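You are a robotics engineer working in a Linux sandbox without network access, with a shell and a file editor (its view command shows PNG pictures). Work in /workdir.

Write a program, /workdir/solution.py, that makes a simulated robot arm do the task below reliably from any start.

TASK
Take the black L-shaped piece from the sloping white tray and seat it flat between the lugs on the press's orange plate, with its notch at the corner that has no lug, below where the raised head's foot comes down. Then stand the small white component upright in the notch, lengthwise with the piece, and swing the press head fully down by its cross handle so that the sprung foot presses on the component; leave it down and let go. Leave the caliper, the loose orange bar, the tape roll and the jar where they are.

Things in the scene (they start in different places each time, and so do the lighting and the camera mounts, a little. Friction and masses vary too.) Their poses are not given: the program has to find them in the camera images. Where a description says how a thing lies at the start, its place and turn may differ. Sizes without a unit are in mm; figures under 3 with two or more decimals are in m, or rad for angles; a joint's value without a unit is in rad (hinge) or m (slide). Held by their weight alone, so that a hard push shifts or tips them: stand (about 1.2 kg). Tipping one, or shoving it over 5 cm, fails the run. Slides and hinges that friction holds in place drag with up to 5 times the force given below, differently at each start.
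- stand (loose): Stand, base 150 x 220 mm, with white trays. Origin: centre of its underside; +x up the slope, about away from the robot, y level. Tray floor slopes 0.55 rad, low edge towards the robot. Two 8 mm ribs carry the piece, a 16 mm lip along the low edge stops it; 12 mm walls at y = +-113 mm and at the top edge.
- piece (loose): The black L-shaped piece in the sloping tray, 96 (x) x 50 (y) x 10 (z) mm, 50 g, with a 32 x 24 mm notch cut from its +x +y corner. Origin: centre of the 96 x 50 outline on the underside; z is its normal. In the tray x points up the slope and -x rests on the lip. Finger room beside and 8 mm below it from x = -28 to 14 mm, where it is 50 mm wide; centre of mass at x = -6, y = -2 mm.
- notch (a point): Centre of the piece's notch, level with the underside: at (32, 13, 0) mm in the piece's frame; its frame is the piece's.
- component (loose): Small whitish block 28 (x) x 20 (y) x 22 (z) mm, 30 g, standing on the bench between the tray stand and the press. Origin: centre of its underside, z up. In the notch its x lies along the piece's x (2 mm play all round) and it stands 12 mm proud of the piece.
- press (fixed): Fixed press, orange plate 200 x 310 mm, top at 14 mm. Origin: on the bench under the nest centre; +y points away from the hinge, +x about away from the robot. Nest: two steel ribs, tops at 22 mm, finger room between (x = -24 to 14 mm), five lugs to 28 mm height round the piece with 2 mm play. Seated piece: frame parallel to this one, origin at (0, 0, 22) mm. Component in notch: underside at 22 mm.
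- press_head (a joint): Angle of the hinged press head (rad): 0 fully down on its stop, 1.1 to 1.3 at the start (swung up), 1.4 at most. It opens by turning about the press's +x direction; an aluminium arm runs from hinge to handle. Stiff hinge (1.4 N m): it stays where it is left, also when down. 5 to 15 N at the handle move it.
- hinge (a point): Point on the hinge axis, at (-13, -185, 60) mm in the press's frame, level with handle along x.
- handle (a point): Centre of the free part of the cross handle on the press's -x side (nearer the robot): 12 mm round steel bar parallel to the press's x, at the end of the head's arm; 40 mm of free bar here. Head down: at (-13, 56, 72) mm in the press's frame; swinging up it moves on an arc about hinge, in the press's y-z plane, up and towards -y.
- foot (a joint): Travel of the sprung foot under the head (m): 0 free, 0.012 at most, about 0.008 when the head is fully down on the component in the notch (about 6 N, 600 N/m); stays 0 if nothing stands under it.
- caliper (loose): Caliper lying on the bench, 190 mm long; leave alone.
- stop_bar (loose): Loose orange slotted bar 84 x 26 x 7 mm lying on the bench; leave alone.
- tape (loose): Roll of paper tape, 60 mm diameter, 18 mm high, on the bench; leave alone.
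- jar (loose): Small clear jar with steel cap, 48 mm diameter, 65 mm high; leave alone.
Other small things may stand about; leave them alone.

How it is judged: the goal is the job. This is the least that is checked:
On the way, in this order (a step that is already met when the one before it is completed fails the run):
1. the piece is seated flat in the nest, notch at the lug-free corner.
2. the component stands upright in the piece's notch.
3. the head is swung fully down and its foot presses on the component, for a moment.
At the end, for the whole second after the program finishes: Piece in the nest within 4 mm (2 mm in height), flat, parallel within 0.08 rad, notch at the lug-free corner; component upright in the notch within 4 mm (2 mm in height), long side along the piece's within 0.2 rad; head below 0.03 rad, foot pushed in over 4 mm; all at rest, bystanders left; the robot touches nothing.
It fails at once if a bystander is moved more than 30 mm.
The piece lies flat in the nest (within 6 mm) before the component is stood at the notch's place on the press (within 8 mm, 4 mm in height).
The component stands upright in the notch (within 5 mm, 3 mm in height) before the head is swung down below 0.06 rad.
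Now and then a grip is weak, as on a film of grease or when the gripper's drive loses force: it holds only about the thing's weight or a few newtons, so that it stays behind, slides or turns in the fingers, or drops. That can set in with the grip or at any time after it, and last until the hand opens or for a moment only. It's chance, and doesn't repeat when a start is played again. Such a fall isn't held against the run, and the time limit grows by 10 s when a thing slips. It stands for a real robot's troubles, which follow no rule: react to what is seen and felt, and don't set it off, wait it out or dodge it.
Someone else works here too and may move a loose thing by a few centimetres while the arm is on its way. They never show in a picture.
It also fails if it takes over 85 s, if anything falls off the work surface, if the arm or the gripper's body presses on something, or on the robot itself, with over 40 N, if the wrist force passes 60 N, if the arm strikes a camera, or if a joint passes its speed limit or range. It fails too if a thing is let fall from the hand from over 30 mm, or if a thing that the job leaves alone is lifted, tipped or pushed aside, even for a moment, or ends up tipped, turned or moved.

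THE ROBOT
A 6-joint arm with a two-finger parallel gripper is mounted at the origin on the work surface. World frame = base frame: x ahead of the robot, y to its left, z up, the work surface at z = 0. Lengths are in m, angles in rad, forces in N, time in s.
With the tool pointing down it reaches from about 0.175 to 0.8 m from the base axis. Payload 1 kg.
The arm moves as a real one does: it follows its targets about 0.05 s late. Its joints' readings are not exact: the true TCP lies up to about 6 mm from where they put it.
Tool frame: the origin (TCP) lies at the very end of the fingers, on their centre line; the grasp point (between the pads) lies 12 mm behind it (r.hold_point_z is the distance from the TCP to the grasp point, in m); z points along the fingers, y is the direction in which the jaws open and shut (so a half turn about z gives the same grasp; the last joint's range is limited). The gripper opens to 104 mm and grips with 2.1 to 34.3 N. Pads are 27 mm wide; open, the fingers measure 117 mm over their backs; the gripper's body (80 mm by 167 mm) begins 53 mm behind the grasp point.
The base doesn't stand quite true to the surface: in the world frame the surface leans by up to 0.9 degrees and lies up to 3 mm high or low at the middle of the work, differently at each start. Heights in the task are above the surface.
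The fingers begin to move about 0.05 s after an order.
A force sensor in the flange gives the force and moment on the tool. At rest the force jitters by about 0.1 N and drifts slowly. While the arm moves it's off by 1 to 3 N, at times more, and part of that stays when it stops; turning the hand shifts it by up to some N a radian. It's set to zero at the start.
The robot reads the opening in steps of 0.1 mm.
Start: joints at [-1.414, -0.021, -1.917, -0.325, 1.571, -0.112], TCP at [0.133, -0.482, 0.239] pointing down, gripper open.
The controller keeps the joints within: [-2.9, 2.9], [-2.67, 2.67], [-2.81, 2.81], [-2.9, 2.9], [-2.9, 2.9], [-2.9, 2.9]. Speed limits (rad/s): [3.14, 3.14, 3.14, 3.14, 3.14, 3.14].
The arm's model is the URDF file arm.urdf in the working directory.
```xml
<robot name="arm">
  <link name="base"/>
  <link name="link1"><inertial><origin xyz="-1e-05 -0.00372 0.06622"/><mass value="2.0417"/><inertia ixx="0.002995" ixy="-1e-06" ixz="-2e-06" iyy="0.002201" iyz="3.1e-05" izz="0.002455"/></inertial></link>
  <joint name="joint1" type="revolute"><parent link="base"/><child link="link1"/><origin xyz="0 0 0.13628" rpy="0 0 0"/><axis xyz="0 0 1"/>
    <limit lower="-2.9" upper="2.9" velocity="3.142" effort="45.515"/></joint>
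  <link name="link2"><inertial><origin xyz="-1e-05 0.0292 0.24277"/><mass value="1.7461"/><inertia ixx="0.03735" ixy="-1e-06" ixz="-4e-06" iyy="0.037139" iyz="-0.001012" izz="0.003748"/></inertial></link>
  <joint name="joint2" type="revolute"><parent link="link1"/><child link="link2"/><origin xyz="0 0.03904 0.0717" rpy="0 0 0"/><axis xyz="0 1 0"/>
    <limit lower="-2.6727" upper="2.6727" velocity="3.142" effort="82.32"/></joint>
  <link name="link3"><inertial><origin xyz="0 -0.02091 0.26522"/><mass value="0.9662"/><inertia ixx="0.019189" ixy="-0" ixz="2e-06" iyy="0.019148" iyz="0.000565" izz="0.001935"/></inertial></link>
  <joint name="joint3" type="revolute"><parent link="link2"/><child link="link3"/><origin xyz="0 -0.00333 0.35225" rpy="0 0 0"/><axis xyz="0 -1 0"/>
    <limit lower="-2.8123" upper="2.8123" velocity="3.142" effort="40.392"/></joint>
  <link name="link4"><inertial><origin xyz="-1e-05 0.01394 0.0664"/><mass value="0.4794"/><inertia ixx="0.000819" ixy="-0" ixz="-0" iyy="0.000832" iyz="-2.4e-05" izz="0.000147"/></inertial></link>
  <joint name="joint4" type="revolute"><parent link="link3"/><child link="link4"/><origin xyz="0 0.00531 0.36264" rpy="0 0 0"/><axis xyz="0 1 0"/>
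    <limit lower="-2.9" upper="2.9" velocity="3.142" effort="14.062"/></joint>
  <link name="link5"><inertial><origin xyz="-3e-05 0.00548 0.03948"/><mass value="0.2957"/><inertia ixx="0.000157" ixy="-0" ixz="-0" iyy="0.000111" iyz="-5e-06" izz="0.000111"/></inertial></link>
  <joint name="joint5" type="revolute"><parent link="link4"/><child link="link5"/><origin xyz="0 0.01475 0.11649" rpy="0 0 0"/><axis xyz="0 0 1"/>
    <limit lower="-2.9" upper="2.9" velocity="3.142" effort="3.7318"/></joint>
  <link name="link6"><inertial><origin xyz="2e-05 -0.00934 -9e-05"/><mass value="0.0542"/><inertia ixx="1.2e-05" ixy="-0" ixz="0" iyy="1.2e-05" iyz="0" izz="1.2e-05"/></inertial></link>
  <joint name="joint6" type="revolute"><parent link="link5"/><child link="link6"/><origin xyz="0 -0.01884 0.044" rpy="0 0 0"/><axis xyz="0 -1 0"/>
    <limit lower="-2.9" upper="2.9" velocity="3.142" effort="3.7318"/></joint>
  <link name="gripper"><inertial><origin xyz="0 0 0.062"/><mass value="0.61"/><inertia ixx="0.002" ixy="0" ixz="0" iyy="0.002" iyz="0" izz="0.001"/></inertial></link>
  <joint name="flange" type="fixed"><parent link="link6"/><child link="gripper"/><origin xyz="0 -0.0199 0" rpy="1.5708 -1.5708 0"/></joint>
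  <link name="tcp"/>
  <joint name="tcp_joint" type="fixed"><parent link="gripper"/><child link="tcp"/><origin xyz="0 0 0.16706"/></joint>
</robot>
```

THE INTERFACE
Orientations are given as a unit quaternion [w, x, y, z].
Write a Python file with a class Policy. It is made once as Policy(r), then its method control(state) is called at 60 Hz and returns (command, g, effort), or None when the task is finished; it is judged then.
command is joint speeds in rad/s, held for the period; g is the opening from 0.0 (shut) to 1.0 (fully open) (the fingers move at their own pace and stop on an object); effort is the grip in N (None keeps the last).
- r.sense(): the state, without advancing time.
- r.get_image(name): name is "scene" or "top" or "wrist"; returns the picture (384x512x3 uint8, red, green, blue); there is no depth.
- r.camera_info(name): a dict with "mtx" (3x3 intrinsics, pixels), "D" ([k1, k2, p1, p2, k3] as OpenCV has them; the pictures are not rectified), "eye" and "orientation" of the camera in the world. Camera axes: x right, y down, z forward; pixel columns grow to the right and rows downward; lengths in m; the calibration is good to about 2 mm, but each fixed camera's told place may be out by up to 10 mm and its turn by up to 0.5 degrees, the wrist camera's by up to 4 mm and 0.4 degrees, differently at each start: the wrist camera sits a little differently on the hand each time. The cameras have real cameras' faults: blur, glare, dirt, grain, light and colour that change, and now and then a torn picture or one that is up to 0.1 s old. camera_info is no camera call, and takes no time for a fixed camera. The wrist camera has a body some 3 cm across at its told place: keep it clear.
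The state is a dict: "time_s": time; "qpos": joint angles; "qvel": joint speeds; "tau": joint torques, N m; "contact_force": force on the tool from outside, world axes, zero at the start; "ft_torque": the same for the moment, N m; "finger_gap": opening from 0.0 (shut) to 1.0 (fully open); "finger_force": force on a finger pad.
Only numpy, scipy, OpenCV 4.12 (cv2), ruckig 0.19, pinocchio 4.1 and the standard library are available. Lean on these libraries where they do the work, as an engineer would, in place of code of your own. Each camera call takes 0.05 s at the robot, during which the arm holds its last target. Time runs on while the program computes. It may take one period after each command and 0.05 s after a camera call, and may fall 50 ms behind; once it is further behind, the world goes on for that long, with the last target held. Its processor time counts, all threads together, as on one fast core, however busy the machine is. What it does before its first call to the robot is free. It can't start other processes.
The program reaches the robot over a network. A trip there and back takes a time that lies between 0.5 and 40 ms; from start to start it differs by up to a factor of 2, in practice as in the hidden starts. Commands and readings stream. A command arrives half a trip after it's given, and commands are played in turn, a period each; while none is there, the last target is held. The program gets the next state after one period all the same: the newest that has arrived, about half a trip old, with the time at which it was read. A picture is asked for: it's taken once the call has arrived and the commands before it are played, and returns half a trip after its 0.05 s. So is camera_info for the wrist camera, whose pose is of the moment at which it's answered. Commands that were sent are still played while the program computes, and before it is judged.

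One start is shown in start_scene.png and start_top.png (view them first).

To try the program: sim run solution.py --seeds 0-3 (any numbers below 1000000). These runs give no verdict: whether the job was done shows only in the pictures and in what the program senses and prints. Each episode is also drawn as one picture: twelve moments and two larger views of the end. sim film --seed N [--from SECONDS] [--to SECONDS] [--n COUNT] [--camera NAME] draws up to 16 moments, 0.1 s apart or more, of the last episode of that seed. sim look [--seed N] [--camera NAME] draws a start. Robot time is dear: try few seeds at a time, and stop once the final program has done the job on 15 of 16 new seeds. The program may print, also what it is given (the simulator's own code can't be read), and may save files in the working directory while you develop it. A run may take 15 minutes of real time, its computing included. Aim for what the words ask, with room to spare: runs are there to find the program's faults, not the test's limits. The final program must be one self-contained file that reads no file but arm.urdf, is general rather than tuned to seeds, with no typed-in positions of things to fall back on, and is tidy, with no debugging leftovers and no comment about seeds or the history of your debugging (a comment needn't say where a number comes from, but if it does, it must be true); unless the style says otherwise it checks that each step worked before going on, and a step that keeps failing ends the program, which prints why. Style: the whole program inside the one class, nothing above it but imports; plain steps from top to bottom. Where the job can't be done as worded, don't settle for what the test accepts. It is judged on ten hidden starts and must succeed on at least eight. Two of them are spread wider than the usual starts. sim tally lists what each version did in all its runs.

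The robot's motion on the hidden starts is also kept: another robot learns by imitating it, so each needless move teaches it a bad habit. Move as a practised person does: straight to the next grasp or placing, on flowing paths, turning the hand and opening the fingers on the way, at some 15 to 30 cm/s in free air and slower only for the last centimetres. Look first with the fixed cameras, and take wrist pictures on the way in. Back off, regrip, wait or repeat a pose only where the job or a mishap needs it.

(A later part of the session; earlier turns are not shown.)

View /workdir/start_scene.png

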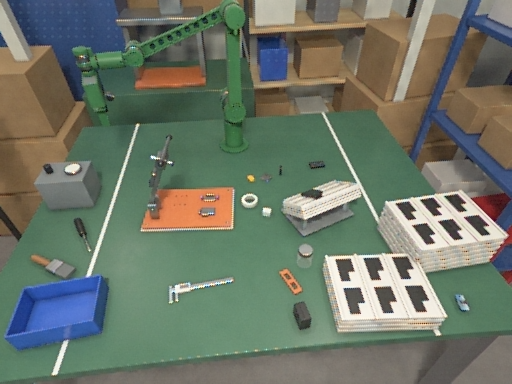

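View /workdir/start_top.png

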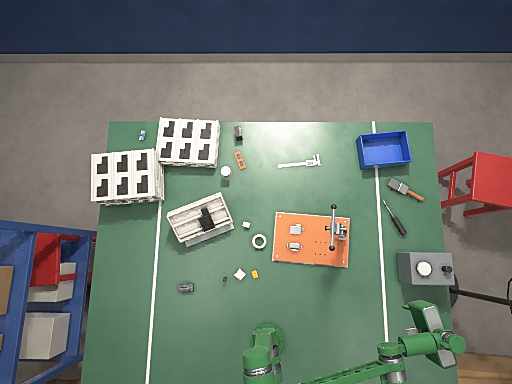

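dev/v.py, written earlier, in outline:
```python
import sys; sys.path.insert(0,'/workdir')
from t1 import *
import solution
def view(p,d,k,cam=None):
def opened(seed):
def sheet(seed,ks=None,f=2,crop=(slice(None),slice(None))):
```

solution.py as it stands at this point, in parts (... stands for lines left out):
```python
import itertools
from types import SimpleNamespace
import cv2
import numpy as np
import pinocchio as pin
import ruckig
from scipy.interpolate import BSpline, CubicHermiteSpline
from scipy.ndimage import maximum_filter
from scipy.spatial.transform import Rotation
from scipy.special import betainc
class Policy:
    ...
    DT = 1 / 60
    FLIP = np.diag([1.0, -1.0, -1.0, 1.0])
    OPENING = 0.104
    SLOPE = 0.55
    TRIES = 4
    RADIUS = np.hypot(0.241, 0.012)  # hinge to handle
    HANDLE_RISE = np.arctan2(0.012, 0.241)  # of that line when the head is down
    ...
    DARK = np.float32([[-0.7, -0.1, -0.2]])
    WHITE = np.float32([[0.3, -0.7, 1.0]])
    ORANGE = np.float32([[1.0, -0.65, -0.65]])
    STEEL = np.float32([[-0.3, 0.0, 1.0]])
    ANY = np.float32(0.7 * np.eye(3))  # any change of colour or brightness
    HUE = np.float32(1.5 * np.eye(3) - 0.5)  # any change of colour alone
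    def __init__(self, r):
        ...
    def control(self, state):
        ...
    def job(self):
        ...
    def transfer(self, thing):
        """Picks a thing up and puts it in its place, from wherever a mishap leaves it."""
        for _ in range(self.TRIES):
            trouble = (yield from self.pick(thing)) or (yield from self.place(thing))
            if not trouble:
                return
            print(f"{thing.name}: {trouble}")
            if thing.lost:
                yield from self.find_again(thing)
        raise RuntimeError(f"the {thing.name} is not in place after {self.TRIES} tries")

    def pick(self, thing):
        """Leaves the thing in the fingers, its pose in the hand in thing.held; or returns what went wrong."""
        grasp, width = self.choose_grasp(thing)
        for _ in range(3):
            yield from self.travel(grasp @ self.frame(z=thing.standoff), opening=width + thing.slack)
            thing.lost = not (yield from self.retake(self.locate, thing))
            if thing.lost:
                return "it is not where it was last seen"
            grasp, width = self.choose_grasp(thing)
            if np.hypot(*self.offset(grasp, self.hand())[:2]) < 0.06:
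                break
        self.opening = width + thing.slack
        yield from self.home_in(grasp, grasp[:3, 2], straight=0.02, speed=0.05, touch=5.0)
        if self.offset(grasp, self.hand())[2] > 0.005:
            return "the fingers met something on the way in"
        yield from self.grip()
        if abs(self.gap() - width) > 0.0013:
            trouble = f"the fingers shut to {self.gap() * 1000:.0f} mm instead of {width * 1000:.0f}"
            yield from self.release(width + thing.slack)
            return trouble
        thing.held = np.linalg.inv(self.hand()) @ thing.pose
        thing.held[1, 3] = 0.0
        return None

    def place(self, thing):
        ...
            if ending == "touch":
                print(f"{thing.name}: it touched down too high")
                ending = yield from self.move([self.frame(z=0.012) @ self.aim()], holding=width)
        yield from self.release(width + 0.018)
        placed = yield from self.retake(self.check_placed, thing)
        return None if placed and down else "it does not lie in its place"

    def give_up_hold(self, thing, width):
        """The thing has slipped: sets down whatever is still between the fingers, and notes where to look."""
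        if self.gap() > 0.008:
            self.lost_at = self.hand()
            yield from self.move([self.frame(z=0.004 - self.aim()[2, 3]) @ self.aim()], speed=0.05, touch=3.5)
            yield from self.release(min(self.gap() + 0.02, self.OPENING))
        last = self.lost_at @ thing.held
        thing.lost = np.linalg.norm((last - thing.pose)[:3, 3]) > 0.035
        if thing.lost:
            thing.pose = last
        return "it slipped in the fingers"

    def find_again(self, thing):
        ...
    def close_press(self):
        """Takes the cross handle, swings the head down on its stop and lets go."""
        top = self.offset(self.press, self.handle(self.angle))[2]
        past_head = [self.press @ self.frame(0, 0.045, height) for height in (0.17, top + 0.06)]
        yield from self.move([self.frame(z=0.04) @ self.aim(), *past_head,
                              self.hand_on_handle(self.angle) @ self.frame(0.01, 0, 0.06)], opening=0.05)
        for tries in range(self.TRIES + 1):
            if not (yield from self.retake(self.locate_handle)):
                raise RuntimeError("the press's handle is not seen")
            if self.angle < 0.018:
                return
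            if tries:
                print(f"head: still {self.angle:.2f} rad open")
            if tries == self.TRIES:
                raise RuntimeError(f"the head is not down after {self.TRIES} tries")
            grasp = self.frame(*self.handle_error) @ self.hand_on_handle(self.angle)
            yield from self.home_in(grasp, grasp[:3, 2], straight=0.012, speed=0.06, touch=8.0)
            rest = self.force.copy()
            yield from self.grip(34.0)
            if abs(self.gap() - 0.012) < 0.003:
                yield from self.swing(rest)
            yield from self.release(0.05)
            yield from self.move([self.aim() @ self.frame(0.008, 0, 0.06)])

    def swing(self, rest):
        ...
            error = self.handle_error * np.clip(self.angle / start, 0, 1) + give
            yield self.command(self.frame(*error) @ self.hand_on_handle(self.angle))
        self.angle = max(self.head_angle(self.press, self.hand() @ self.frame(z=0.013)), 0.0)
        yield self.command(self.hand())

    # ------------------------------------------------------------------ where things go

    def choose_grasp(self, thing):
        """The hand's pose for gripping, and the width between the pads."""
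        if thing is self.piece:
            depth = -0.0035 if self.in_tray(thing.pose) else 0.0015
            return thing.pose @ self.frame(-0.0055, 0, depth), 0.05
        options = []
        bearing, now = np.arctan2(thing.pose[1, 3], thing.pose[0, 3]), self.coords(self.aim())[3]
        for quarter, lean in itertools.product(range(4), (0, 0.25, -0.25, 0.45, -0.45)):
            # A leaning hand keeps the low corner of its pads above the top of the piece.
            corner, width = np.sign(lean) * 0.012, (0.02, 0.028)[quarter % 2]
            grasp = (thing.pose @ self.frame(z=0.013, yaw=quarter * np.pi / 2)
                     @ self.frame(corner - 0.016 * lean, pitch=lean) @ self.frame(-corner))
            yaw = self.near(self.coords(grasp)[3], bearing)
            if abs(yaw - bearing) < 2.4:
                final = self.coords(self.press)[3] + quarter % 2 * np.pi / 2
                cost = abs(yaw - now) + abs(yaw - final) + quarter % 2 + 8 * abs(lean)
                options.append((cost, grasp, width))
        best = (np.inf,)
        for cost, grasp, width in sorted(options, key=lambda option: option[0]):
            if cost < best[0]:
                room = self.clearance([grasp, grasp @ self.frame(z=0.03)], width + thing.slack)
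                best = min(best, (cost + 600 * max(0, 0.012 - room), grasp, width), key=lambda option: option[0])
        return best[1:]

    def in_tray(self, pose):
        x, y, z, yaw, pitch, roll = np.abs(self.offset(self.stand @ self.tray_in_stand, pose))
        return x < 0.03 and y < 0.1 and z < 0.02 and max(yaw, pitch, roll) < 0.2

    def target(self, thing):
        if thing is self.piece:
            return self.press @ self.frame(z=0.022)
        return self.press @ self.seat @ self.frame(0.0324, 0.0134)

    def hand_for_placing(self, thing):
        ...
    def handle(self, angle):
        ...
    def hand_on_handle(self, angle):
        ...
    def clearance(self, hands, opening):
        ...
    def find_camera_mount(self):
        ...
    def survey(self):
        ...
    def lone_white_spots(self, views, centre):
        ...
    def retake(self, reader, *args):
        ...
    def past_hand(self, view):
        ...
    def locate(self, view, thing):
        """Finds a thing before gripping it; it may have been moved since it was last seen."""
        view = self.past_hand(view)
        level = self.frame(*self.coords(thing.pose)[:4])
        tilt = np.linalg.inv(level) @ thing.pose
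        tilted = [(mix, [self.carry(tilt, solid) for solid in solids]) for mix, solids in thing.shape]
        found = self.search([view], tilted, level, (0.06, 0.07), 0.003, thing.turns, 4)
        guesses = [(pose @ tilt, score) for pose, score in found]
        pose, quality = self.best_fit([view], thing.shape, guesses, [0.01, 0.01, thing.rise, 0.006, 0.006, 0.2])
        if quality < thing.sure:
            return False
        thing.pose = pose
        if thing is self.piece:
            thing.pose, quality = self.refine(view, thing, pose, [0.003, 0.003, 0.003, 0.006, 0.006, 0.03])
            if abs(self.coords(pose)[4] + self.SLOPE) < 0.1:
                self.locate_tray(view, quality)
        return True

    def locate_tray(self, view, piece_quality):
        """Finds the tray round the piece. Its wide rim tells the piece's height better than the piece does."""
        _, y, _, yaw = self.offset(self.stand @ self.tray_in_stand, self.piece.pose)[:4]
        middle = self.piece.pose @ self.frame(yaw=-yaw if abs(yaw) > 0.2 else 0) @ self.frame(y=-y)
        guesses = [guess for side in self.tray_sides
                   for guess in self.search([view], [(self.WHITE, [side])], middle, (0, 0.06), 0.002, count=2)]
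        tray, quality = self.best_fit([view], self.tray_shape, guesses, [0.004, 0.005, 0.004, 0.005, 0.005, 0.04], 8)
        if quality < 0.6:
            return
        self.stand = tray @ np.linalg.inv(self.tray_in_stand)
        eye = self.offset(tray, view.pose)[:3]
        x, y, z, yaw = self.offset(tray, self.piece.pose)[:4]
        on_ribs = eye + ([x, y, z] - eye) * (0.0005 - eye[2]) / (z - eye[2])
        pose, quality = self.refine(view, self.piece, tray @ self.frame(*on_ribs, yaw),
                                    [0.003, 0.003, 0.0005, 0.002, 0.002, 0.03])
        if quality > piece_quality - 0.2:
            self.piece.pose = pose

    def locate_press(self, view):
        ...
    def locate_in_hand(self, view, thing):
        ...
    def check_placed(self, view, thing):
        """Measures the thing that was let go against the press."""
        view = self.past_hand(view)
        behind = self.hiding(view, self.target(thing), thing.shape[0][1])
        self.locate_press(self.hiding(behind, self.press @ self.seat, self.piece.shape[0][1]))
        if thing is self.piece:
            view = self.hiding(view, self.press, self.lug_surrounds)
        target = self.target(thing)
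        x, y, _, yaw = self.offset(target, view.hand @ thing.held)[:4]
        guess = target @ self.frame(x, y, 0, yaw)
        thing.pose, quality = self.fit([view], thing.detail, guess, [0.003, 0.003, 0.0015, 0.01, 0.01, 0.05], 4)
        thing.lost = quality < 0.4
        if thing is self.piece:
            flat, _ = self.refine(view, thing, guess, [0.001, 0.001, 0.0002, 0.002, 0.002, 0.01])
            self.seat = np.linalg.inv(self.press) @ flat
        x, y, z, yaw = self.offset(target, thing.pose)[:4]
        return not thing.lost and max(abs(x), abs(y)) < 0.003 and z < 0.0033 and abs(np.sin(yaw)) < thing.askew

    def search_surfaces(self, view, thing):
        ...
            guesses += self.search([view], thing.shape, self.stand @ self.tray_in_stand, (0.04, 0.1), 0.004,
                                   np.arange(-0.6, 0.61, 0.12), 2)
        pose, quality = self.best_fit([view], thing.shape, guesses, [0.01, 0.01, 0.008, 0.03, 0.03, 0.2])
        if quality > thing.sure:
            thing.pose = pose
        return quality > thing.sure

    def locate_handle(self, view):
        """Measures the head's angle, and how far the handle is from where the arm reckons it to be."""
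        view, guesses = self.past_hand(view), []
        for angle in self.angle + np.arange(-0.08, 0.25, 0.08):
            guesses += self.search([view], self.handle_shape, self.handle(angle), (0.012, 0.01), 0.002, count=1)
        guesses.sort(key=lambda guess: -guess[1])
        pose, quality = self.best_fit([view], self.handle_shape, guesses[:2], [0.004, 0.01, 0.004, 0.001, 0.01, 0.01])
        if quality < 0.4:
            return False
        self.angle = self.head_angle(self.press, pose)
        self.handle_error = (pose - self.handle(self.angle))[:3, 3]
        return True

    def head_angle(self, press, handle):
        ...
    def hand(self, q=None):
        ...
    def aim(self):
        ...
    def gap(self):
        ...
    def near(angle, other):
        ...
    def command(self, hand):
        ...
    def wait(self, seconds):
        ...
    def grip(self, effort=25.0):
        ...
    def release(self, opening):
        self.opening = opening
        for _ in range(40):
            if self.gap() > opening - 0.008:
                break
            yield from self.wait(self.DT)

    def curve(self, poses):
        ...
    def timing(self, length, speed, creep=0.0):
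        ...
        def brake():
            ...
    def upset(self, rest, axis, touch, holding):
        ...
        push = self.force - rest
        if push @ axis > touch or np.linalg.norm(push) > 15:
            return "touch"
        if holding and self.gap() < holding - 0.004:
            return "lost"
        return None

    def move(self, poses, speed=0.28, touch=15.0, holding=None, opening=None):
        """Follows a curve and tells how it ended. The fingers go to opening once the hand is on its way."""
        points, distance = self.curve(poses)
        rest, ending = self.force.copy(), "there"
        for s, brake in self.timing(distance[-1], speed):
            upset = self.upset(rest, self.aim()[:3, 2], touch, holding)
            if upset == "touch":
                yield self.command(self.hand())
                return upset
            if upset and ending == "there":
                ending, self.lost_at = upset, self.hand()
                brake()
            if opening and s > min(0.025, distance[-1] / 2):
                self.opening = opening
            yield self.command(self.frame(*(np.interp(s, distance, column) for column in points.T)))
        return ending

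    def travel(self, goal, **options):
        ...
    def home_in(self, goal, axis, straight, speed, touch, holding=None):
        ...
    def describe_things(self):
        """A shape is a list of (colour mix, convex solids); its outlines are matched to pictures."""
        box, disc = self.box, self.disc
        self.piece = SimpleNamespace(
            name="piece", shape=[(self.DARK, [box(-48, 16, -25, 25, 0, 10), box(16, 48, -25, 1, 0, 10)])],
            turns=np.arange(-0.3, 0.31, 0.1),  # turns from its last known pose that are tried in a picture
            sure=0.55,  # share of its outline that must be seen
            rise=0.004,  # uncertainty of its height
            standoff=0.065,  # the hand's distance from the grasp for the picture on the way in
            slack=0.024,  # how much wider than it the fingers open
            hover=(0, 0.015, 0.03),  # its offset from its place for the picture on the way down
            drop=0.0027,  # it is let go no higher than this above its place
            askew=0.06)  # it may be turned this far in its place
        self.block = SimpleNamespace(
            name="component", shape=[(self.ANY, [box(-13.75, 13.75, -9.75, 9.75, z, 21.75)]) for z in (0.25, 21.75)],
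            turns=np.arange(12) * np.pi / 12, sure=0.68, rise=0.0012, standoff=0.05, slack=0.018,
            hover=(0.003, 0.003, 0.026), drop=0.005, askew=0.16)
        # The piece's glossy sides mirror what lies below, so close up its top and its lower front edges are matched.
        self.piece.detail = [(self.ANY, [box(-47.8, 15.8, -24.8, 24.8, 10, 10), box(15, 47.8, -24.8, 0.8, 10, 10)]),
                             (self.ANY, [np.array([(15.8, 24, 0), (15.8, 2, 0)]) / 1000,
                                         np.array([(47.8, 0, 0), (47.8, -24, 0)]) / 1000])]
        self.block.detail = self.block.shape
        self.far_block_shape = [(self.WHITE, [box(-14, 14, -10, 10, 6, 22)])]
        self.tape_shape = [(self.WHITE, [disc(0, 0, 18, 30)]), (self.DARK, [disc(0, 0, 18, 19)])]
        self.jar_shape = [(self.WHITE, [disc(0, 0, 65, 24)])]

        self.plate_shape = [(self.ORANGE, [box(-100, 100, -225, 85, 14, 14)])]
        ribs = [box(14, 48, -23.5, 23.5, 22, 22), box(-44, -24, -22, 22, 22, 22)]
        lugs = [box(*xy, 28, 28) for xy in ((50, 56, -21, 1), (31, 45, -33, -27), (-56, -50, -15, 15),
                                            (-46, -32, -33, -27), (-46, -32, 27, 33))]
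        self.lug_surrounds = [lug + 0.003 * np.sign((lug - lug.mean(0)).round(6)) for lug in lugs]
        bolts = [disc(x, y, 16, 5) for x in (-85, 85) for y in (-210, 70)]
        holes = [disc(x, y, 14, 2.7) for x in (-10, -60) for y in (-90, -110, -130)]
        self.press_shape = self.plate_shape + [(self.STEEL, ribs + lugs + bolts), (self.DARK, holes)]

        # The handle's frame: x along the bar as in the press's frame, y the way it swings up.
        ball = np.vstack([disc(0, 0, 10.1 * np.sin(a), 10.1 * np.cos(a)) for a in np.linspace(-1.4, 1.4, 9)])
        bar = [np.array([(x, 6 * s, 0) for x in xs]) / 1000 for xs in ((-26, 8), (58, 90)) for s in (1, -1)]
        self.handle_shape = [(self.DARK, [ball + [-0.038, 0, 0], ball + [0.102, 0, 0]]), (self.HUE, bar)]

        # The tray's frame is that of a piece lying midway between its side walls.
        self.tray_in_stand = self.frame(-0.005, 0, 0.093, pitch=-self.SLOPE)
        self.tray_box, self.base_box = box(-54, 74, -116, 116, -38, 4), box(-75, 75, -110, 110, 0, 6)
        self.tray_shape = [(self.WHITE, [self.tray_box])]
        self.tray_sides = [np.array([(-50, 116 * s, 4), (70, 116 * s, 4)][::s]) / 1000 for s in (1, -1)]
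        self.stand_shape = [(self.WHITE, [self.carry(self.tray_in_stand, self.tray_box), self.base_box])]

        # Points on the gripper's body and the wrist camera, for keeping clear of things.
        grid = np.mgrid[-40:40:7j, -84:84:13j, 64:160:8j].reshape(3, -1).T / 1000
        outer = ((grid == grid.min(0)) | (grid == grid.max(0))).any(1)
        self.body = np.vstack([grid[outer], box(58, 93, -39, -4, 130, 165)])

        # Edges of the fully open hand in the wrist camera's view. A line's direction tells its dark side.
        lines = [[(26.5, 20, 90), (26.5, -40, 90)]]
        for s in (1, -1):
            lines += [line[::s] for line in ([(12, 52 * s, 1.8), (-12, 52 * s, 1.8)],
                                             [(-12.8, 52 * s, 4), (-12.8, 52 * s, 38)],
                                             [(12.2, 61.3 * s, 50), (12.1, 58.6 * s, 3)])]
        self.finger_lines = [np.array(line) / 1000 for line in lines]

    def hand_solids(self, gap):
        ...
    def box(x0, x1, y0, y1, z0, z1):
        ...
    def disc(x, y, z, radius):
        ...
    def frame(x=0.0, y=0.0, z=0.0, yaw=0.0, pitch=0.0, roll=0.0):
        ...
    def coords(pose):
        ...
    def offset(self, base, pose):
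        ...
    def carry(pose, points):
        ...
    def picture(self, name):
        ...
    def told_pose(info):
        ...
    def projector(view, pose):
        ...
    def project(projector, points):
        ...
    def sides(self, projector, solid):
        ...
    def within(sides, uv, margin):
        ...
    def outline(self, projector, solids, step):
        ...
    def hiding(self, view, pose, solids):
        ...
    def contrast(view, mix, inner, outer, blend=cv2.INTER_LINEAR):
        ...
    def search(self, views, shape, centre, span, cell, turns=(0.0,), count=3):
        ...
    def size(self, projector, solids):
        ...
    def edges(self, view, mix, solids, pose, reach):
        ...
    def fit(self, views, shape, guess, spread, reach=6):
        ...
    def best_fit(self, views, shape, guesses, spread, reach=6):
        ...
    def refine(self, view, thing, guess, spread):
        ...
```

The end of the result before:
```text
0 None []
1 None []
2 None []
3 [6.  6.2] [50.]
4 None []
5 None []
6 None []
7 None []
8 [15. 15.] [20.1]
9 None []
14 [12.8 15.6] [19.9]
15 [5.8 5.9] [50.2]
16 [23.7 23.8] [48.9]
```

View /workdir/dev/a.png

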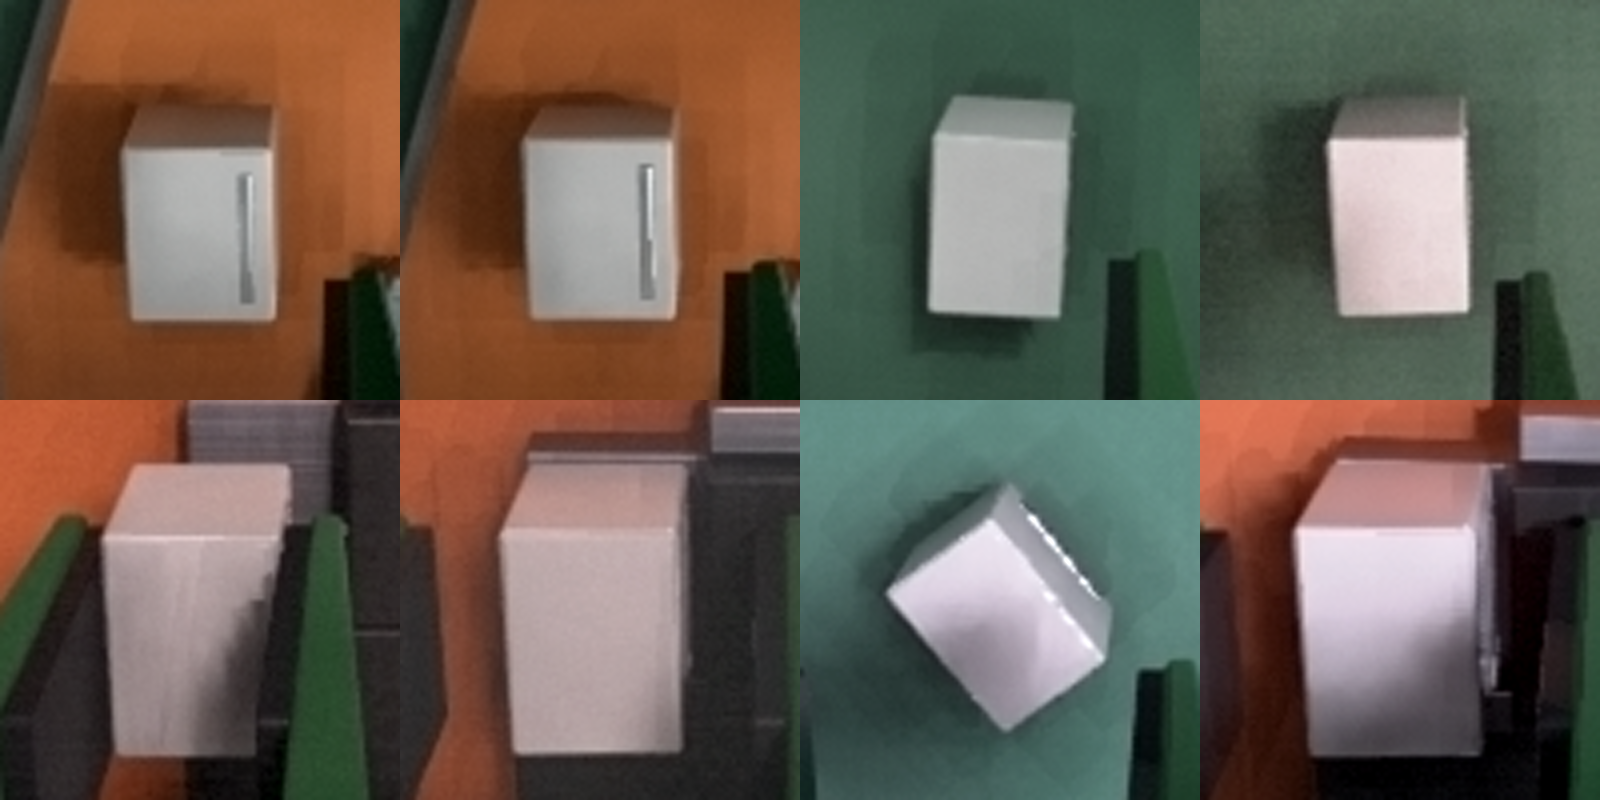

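```bash
cd /workdir && python3 - <<'E'
import sys; sys.path.insert(0,'dev')
from v import *
np.set_printoptions(suppress=True,linewidth=200,precision=1)
for s,a,b,st in ((16,23.0,24.4,3),(8,14.7,15.3,2),(14,12.4,15.8,12)):
    p,d=opened(s); L=d['log']; L=L[(L[:,0]>a)&(L[:,0]<b)][::st]; print(s)
    print(np.c_[L[:,0],L[:,16]*104,L[:,17],L[:,13:16],[p.offset(p.press,p.hand(q))[:3]*1000 for q in L[:,7:13]]])
E
```

```text
16
[[ 23.   11.6  34.    5.4   4.1   8.5  -2.4  51.3  66.8]
 [ 23.1  11.6  34.    5.2   4.2   8.4  -2.4  51.4  65.5]
 [ 23.1  11.6  34.    4.4   4.5   9.1  -2.4  51.5  64.4]
 [ 23.2  11.6  34.    4.3   4.8   9.9  -2.4  51.5  63.1]
 [ 23.2  11.6  34.    3.9   5.3  10.5  -2.4  51.6  61.9]
 [ 23.3  11.6  34.    3.6   5.   11.3  -2.4  51.6  60.7]
 [ 23.3  11.6  34.   -5.    8.2  18.8  -2.4  51.6  59.8]
 [ 23.4  11.6  34.   -9.3   9.6  23.8  -2.3  51.5  59.8]
 [ 23.4  11.6  34.   -7.7   7.8  23.2  -2.3  51.5  59.8]
 [ 23.5  12.7   0.    3.5   1.2   2.8  -2.3  51.8  59.9]
 [ 23.5  21.3   0.    2.9   2.3   1.4  -2.8  51.7  59.3]
 [ 23.6  33.7   0.    3.4   2.    0.6  -2.7  52.2  59.3]
 [ 23.6  44.2   0.1   3.    2.1   0.8  -2.7  52.5  59.1]
 [ 23.7  47.9   0.7   2.4   1.6   0.7  -2.7  53.3  58.9]
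 [ 23.7  49.3   0.8   1.6   3.2   0.6  -2.8  53.7  58.6]
 [ 23.8  49.7   0.5   1.6   3.1   0.9  -2.8  53.7  58.6]
 [ 23.8  49.9   0.    3.1   2.3   1.   -3.   53.1  59. ]
 [ 23.9  50.    0.    3.9   2.6   0.2  -3.5  52.7  60.1]
 [ 23.9  50.    0.    3.5   2.3   0.2  -4.2  51.9  62.4]
 [ 24.   50.    0.    3.5   2.3   0.6  -4.3  52.6  66.2]
 [ 24.   50.    0.    3.4   1.    0.9  -4.2  54.1  71.2]
 [ 24.1  50.    0.    3.5   2.6   0.2  -4.1  56.   76.9]
 [ 24.1  50.    0.    2.4   2.9  -0.7  -4.1  58.   83.1]
 [ 24.2  50.    0.    2.9   2.2   1.   -4.1  60.   89.5]
 [ 24.2  50.    0.    3.2   1.8   0.8  -4.1  62.1  95.8]
 [ 24.3  50.    0.    3.5   2.5   0.7  -4.   64.  101.6]
 [ 24.3  50.    0.    4.    2.1   0.3  -4.   65.8 106.7]
 [ 24.4  50.    0.    3.7   3.1   0.8  -3.8  67.6 110.8]]
8
[[14.7 19.9 25.   5.8  0.4 -0.8 34.5 24.2 62.3]
 [14.7 19.9 25.   6.1  0.3 -0.6 34.8 21.4 62. ]
 [14.8 19.9 25.   5.7  1.6 -1.6 35.1 19.3 61.8]
 [14.8 19.9 25.   6.   1.4 -0.6 35.3 17.7 61.6]
 [14.8 19.9 25.   5.2  1.  -0.9 35.5 16.7 61.5]
 [14.9 19.9 25.   5.4  0.9 -1.2 35.6 16.  61.4]
 [14.9 19.9 10.5  5.2  0.9 -0.7 35.7 15.6 61.3]
 [14.9 20.1  3.3  5.7  1.1 -0.2 35.8 15.5 61.3]
 [15.  20.1  1.8  5.5  1.1 -0.1 35.9 15.5 61.2]
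 [15.  20.1  1.5  5.3  0.6  0.3 36.1 15.8 61.2]
 [15.1 19.8 25.   5.5  0.8 -0.3 36.2 15.7 61.2]
 [15.2 19.8 25.   5.8  0.9 -0.  36.2 15.6 61.1]
 [15.2 19.8 25.   5.6  1.  -0.1 36.2 15.4 61.1]
 [15.2 19.8 25.   5.8  0.9 -0.1 36.1 15.3 60.9]
 [15.3 19.8 25.   6.   1.   0.1 36.  15.1 60.5]
 [15.3 19.8 25.   5.9  1.2  0.2 36.2 14.8 60.3]]
14
[[ 12.4  24.4   0.    0.7   0.5   0.4  91.3 148.5  11. ]
 [ 12.6  19.8  25.    1.1   0.6   1.   91.3 148.5  11. ]
 [ 12.8  19.9  10.4   1.3   0.7  -1.1  89.7 148.5  14.8]
 [ 13.   19.9  10.4  -0.1   1.9  -2.2  88.5 145.8  44.3]
 [ 13.2  19.9  10.4   1.3   1.8   0.1  80.1 124.3  80.1]
 [ 13.4  19.9  10.4   0.2  -0.2  -0.6  66.   90.2  91.4]
 [ 13.6  19.9  10.4   1.2   0.3  -1.   50.9  54.2  82.2]
 [ 13.8  19.9  10.4   1.1   0.4  -1.2  39.6  27.   69.7]
 [ 14.   19.9  10.4   0.7   0.6  -0.6  35.1  17.   62.3]
 [ 14.3  19.9  10.4   0.8   0.6  -0.5  34.9  17.1  60.6]
 [ 14.5  19.9  10.4   0.3   0.8  -0.3  34.6  16.7  58.8]
 [ 14.7  19.9  10.4   0.2  -0.4   0.4  33.   14.4  52.6]
 [ 14.9  19.9  10.4   0.6   0.3  -0.1  32.4  13.7  47.1]
 [ 15.1  19.9  10.4   0.8  -0.3   0.2  32.4  13.4  42.8]
 [ 15.3  19.9  10.4   0.9   0.6  -0.1  32.4  13.3  38.4]
 [ 15.5  19.9  10.4   1.2  -0.    0.1  32.2  13.3  34.2]
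 [ 15.7  26.2   0.    0.8   0.1   0.6  32.4  13.2  34. ]]
```

```bash
cd /workdir && cat > dev/c1.py <<'E'
from v import *
np.set_printoptions(suppress=True,linewidth=200)
for s,ks in ((11,(6,7,8,9)),(12,(4,5)),(13,(4,5,6,7,9,13))):
    p,d=opened(s); sol=p.piece.shape[0][1]
    for k in ks:
        v=p.past_hand(view(p,d,k)); x,y,_,yaw=p.coords(v.hand)[:4]; o=''
        for n,sh in (('ANY',[(p.ANY,sol)]),('HUE',[(p.HUE,sol)]),('top',p.piece.detail[:1])):
            t=time.process_time()
            g=p.search([v],sh,p.frame(x,y,0,yaw),(.15,.16),.005,np.arange(0,6.28,.16),3); t=time.process_time()-t
            T,q=p.best_fit([v],sh,g,[.01,.01,.002,.02,.02,.2]); T2,q2=p.refine(v,p.piece,T,[.003,.003,.003,.02,.02,.03])
            o+=f' | {n} {g[0][1]:.2f} {q:.2f} {(p.coords(T)[:4]*1000).round()} {q2:.2f} {(p.coords(T2)[:3]*1000).round()} {t:.1f}'
        print(s,k,o)
E
python3 dev/c1.py
```

```text
11 6  | ANY 0.62 0.81 [364. 101.  -1.  82.] 0.80 [363. 100.  -1.] 0.6 | HUE 0.60 0.67 [364. 101.  -1.  79.] 0.80 [363. 100.  -1.] 0.6 | top 0.58 0.86 [364. 100.  -0.  76.] 0.80 [364. 100.  -0.] 0.6
11 7  | ANY 0.60 0.34 [360. 212.   2. 591.] 0.33 [362. 212.   5.] 0.7 | HUE 0.58 0.38 [364. 101.  -1.  85.] 0.82 [363. 101.  -2.] 0.6 | top 0.66 0.39 [ 291.  256.    0. 2211.] 0.35 [291. 256.   0.] 0.7
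11 8  | ANY 0.66 0.34 [ 286.  259.    0. 2245.] 0.24 [287. 258.  -1.] 0.6 | HUE 0.59 0.31 [363. 101.  -2.  83.] 0.76 [362. 100.  -5.] 0.7 | top 0.68 0.39 [ 292.  253.    0. 2241.] 0.37 [292. 253.   1.] 0.6
11 9  | ANY 0.61 0.73 [366. 101.   2.  84.] 0.76 [367. 100.   4.] 0.7 | HUE 0.59 0.24 [363. 101.  -2.  87.] 0.81 [363. 101.  -1.] 0.7 | top 0.65 0.33 [ 290.  252.   -0. 2277.] 0.31 [289. 252.  -0.] 0.6
12 4  | ANY 0.52 0.61 [427. 161.   0.  20.] 0.88 [427. 161.   1.] 0.6 | HUE 0.51 0.34 [426. 161.  -1.  37.] 0.90 [427. 161.   1.] 0.6 | top 0.53 0.92 [426. 161.   1.  45.] 0.90 [427. 160.   1.] 0.6
12 5  | ANY 0.58 0.79 [425. 161.  -1.  35.] 0.84 [425. 161.  -2.] 0.6 | HUE 0.55 0.48 [425. 161.  -1.  34.] 0.76 [426. 161.  -0.] 0.7 | top 0.58 0.82 [426. 161.   0.  41.] 0.83 [426. 161.  -2.] 0.7
13 4  | ANY 0.59 0.74 [544.  10.  -0.  58.] 0.73 [544.  10.  -0.] 0.5 | HUE 0.61 0.55 [545.  11.   1.  41.] 0.70 [544.  10.   1.] 0.6 | top 0.60 0.77 [544.  10.   0.  43.] 0.72 [544.  10.   0.] 0.6
13 5  | ANY 0.59 0.72 [544.  11.  -0.  55.] 0.74 [544.  10.  -0.] 0.5 | HUE 0.62 0.58 [545.  11.   1.  43.] 0.72 [544.  10.   1.] 0.6 | top 0.60 0.78 [544.  10.   0.  49.] 0.72 [544.  10.   0.] 0.6
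13 6  | ANY 0.56 0.54 [  481.   265.    -1. -2927.] 0.50 [481. 264.  -1.] 0.6 | HUE 0.58 0.59 [544.   9.   3.  34.] 0.74 [545.  12.   5.] 0.6 | top 0.58 0.52 [484. 260.  -1. 201.] 0.55 [482. 261.  -3.] 0.6
13 7  | ANY 0.58 0.85 [545.  11.   2.  39.] 0.84 [545.  11.   4.] 0.6 | HUE 0.66 0.54 [544.  11.   1.  53.] 0.87 [545.  11.   3.] 0.6 | top 0.58 0.82 [544.  11.   1.  38.] 0.77 [544.  11.   1.] 0.6
13 9  | ANY 0.59 0.33 [ 387.  -19.    0. 1506.] 0.23 [386. -19.   1.] 0.6 | HUE 0.64 0.58 [545.  11.   2.  49.] 0.66 [544.  10.   0.] 0.6 | top 0.56 0.33 [  388.     2.     1. -2018.] 0.33 [388.   2.   1.] 0.6
13 13  | ANY 0.60 0.74 [543.  10.  -0.  20.] 0.71 [544.  10.   2.] 0.5 | HUE 0.65 0.51 [545.   7.   2. -29.] 0.55 [546.   7.   6.] 0.6 | top 0.59 0.74 [544.  10.   2.  25.] 0.77 [545.  10.   4.] 0.5
```

```bash
cd /workdir && python3 - <<'E'
s=open('solution.py').read()
def rep(a,b):
    global s
    assert s.count(a)==1,(s.count(a),a); s=s.replace(a,b)
def between(a,b,new):
    global s
    i=s.index(a); j=s.index(b,i); s=s[:i]+new+s[j:]
rep("""            trouble = (yield from self.pick(thing)) or (yield from self.place(thing))
""","""            trouble = yield from self.pick(thing)
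            if not trouble:
                trouble = yield from (self.place if self.gap() < 0.09 else self.lay_down)(thing)
""")
between("        grasp, width = self.choose_grasp(thing)\n        for _ in range(3):","        thing.held = np.linalg.inv(self.hand())",'''        grasp, width, opening = self.choose_grasp(thing)
        for _ in range(3):
            yield from self.travel(grasp @ self.frame(z=thing.standoff), opening=opening)
            thing.lost = not (yield from self.retake(self.locate, thing))
            if thing.lost:
                return "it is not where it was last seen"
            grasp, width, opening = self.choose_grasp(thing)
            if np.hypot(*self.offset(grasp, self.hand())[:2]) < 0.06:
                break
        self.opening = opening
        yield from self.home_in(grasp, grasp[:3, 2], straight=0.02, speed=0.05, touch=5.0)
        if self.offset(grasp, self.hand())[2] > 0.005:
            return "the fingers met something on the way in"
        yield from self.grip()
        if abs(self.gap() - width) > 0.0013:
            trouble = f"the fingers shut to {self.gap() * 1000:.0f} mm instead of {width * 1000:.0f}"
            yield from self.release(opening)
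            return trouble
''')
rep('''    def give_up_hold(self''','''    def lay_down(self, thing):
        """Lays a fallen piece, held by its ends, on the nearest part of the bench where it can be gripped across."""
        x, y = self.offset(self.press, thing.pose)[:2]
        for dx, dy in sorted(itertools.product(np.arange(-8, 9) * 0.02, repeat=2), key=np.linalg.norm):
            spot = self.press @ self.frame(x + dx, y + dy)
            goal = spot @ np.linalg.inv(thing.held)
            room = min(self.clearance([spot, goal], opening) for opening in (0, self.OPENING))
            if room > 0.018 and np.linalg.norm((spot - self.block.pose)[:2, 3]) > 0.09:
                break
        else:
            raise RuntimeError(f"there is no room to lay the {thing.name} down")
        yield from self.move([self.frame(z=0.045) @ self.aim(), self.frame(z=0.045) @ goal, self.frame(z=-0.003) @ goal],
                             speed=0.15, creep=0.012, touch=3.5)
        yield from self.release(self.OPENING)
        thing.pose = spot
        return "it had to be moved to where it can be gripped across"

    def give_up_hold(self''')
rep("def move(self, poses, speed=0.28, touch=15.0, holding=None, opening=None):","def move(self, poses, speed=0.28, creep=0.0, touch=15.0, holding=None, opening=None):")
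rep("self.timing(distance[-1], speed):","self.timing(distance[-1], speed, creep):")
between("    def choose_grasp(self","    def in_tray(self",'''    def choose_grasp(self, thing):
        """The handiest grasp that has room: the hand's pose, the width between the pads, the opening on the way in."""
        if thing is self.piece and self.in_tray(thing.pose):
            return thing.pose @ self.frame(-0.0055, 0, -0.0035), 0.05, 0.05 + thing.slack
        options = []  # what speaks against it, the pose, the width
        if thing is self.piece:
            options.append((0, thing.pose @ self.frame(-0.0055, 0, 0.0015), 0.05))
            options += [(7, thing.pose @ self.frame(0, -0.009, 0.0015, s * np.pi / 2), 0.096) for s in (1, -1)]
        else:
            for quarter, lean in itertools.product(range(4), (0, 0.25, -0.25, 0.45, -0.45)):
                # A leaning hand keeps the low corner of its pads above the top of the piece.
                corner, across = np.sign(lean) * 0.012, quarter % 2
                grasp = (thing.pose @ self.frame(z=0.013, yaw=quarter * np.pi / 2)
                         @ self.frame(corner - 0.016 * lean, pitch=lean) @ self.frame(-corner))
                options.append((across + 8 * abs(lean), grasp, (0.02, 0.028)[across]))
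        bearing, now = np.arctan2(thing.pose[1, 3], thing.pose[0, 3]), self.coords(self.aim())[3]
        best, least = None, np.inf
        for cost, grasp, width in sorted(options, key=lambda option: option[0]):
            yaw = self.near(self.coords(grasp)[3], bearing)
            final = self.coords(self.press)[3] + abs(np.sin(self.offset(thing.pose, grasp)[3])) * np.pi / 2
            cost += abs(yaw - now) + abs(yaw - final)
            if abs(yaw - bearing) < 2.4 and cost < least:
                opening = min(width + thing.slack, self.OPENING)
                cost += 600 * max(0, 0.012 - self.clearance([grasp, grasp @ self.frame(z=0.03)], opening))
                if cost < least:
                    best, least = (grasp, width, opening), cost
        return best

''')
rep("options += [(7,","options += [(1,")
between("        view = self.past_hand(view)\n        level =","    def locate_tray(",'''        view, in_tray = self.past_hand(view), self.in_tray(thing.pose)
        shape, sway = (thing.shape, 0.006) if in_tray else (thing.detail, thing.sway)
        level = self.frame(*self.coords(thing.pose)[:4])
        tilt = np.linalg.inv(level) @ thing.pose
        tilted = [(mix, [self.carry(tilt, solid) for solid in solids]) for mix, solids in shape]
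        found = self.search([view], tilted, level, (0.06, 0.07), 0.003, thing.turns, 4)
        guesses = [(pose @ tilt, score) for pose, score in found]
        pose, quality = self.best_fit([view], shape, guesses, [0.01, 0.01, thing.rise, sway, sway, 0.2])
        if quality < thing.sure:
            return False
        thing.pose = pose
        if thing is self.piece:
            thing.pose, quality = self.refine(view, thing, pose, [0.003, 0.003, 0.003, sway, sway, 0.03])
            if in_tray:
                self.locate_tray(view, quality)
        return True

''')
between("        view = self.past_hand(view)\n        x, y, _, yaw = self.coords(view.hand)","    def locate_handle(",'''        view = self.past_hand(view)
        below = self.press @ self.frame(*self.offset(self.press, view.hand)[:2])
        turns = np.arange(0, 2 * np.pi if thing is self.piece else np.pi, 0.16)
        guesses = self.search([view], [(self.HUE, thing.shape[0][1])], below, (0.14, 0.15), 0.005, turns)
        fits = [self.best_fit([view], thing.detail, guesses, [0.01, 0.01, 0.002, thing.sway, thing.sway, 0.2])]
        for place, span in ((self.press @ self.frame(z=0.022), (0.1, 0.1)), (self.stand @ self.tray_in_stand, (0.05, 0.1))):
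            if np.linalg.norm((place - below)[:2, 3]) < 0.22:
                guesses = self.search([view], thing.shape, place, span, 0.005, turns)
                fits.append(self.best_fit([view], thing.detail, guesses, [0.01, 0.01, 0.007, 0.05, 0.05, 0.2]))
        pose, quality = max(fits, key=lambda found: found[1])
        if quality > thing.sure:
            thing.pose = pose
        return quality > thing.sure

''')
rep("""            rise=0.004,  # uncertainty of its height
""","""            rise=0.004, sway=0.04,  # uncertainty of its height, and of its tilt when out of the tray
""")
rep("sure=0.68, rise=0.0012, standoff","sure=0.68, rise=0.0012, sway=0.006, standoff")
rep("""        self.opening = opening
        for _ in range(40):
            if self.gap() > opening - 0.008:
""","""        self.opening, free = opening, 0.45 * self.gap() + 0.55 * opening
        for _ in range(40):
            if self.gap() > free:
""")
rep("yield from self.release(0.05)","yield from self.release(0.042)")
open('solution.py','w').write(s)
E
awk 'length>120{print FILENAME": "FNR": "length}' solution.py
cat > dev/c2.py <<'E'
from v import *
np.set_printoptions(suppress=True,linewidth=200)
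for s,ks,n in ((11,(6,7),'piece'),(12,(4,),'piece'),(13,(4,5,6,9),'piece'),(12,(9,),'block'),(12,(8,),'block'),(15,(7,),'block'),(14,(5,),'piece')):
    p,d=opened(s); th=getattr(p,n); p.q=d['log'][0,7:13]
    for k in ks:
        v=view(p,d,k); t=time.process_time(); ok=p.search_surfaces(v,th); t=time.process_time()-t
        if ok:
            p.q=d['log'][np.searchsorted(d['log'][:,0],d['pics'][k][2]),7:13]
            g,w,o=p.choose_grasp(th); print(s,k,(p.coords(th.pose)*1000).round(),round(t,2),'grasp',p.coords(g).round(2),w,round(p.clearance([g],o),3))
        else: print(s,k,'none')
E
python3 dev/c2.py
```

```text
solution.py: 144: 121
solution.py: 467: 124
11 6 [364. 100.   0.  73. -37.  18.] 0.72 grasp [ 0.36  0.09  0.    1.64 -0.02 -0.04] 0.096 0.021
11 7 [363. 101.  -1.  65. -26.  13.] 0.71 grasp [ 0.36  0.09  0.    1.64 -0.01 -0.03] 0.096 0.019
12 4 [426. 161.  -1.  46.  38. -61.] 0.48 grasp [ 0.42  0.16  0.    0.05  0.04 -0.06] 0.05 0.029
13 4 [544.  10.  -0.  43.  11.  -4.] 0.68 grasp [ 0.54  0.01  0.    0.04  0.01 -0.  ] 0.05 -0.002
13 5 [544.  10.  -0.  47.   3.   3.] 0.77 grasp [0.54 0.01 0.   0.05 0.   0.  ] 0.05 -0.001
13 6 [544.  12.   3.  40.   6. -13.] 0.48 grasp [0.54 0.   0.   1.61 0.01 0.01] 0.096 0.002
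13 9 [544.  10.   1.  26.   4.  -3.] 0.76 grasp [ 0.54  0.01  0.    0.03  0.   -0.  ] 0.05 -0.002
12 9 [ 502. -118.   15.  -13.  -51.  -15.] 0.48 grasp [ 0.5  -0.12  0.03 -0.01 -0.05 -0.01] 0.02 0.012
12 8 none
15 7 none
14 5 [ 560. -134.   27.   25.  -62.  -48.] 0.78 grasp [ 0.55 -0.13  0.03  0.02 -0.06 -0.05] 0.05 -0.015
```

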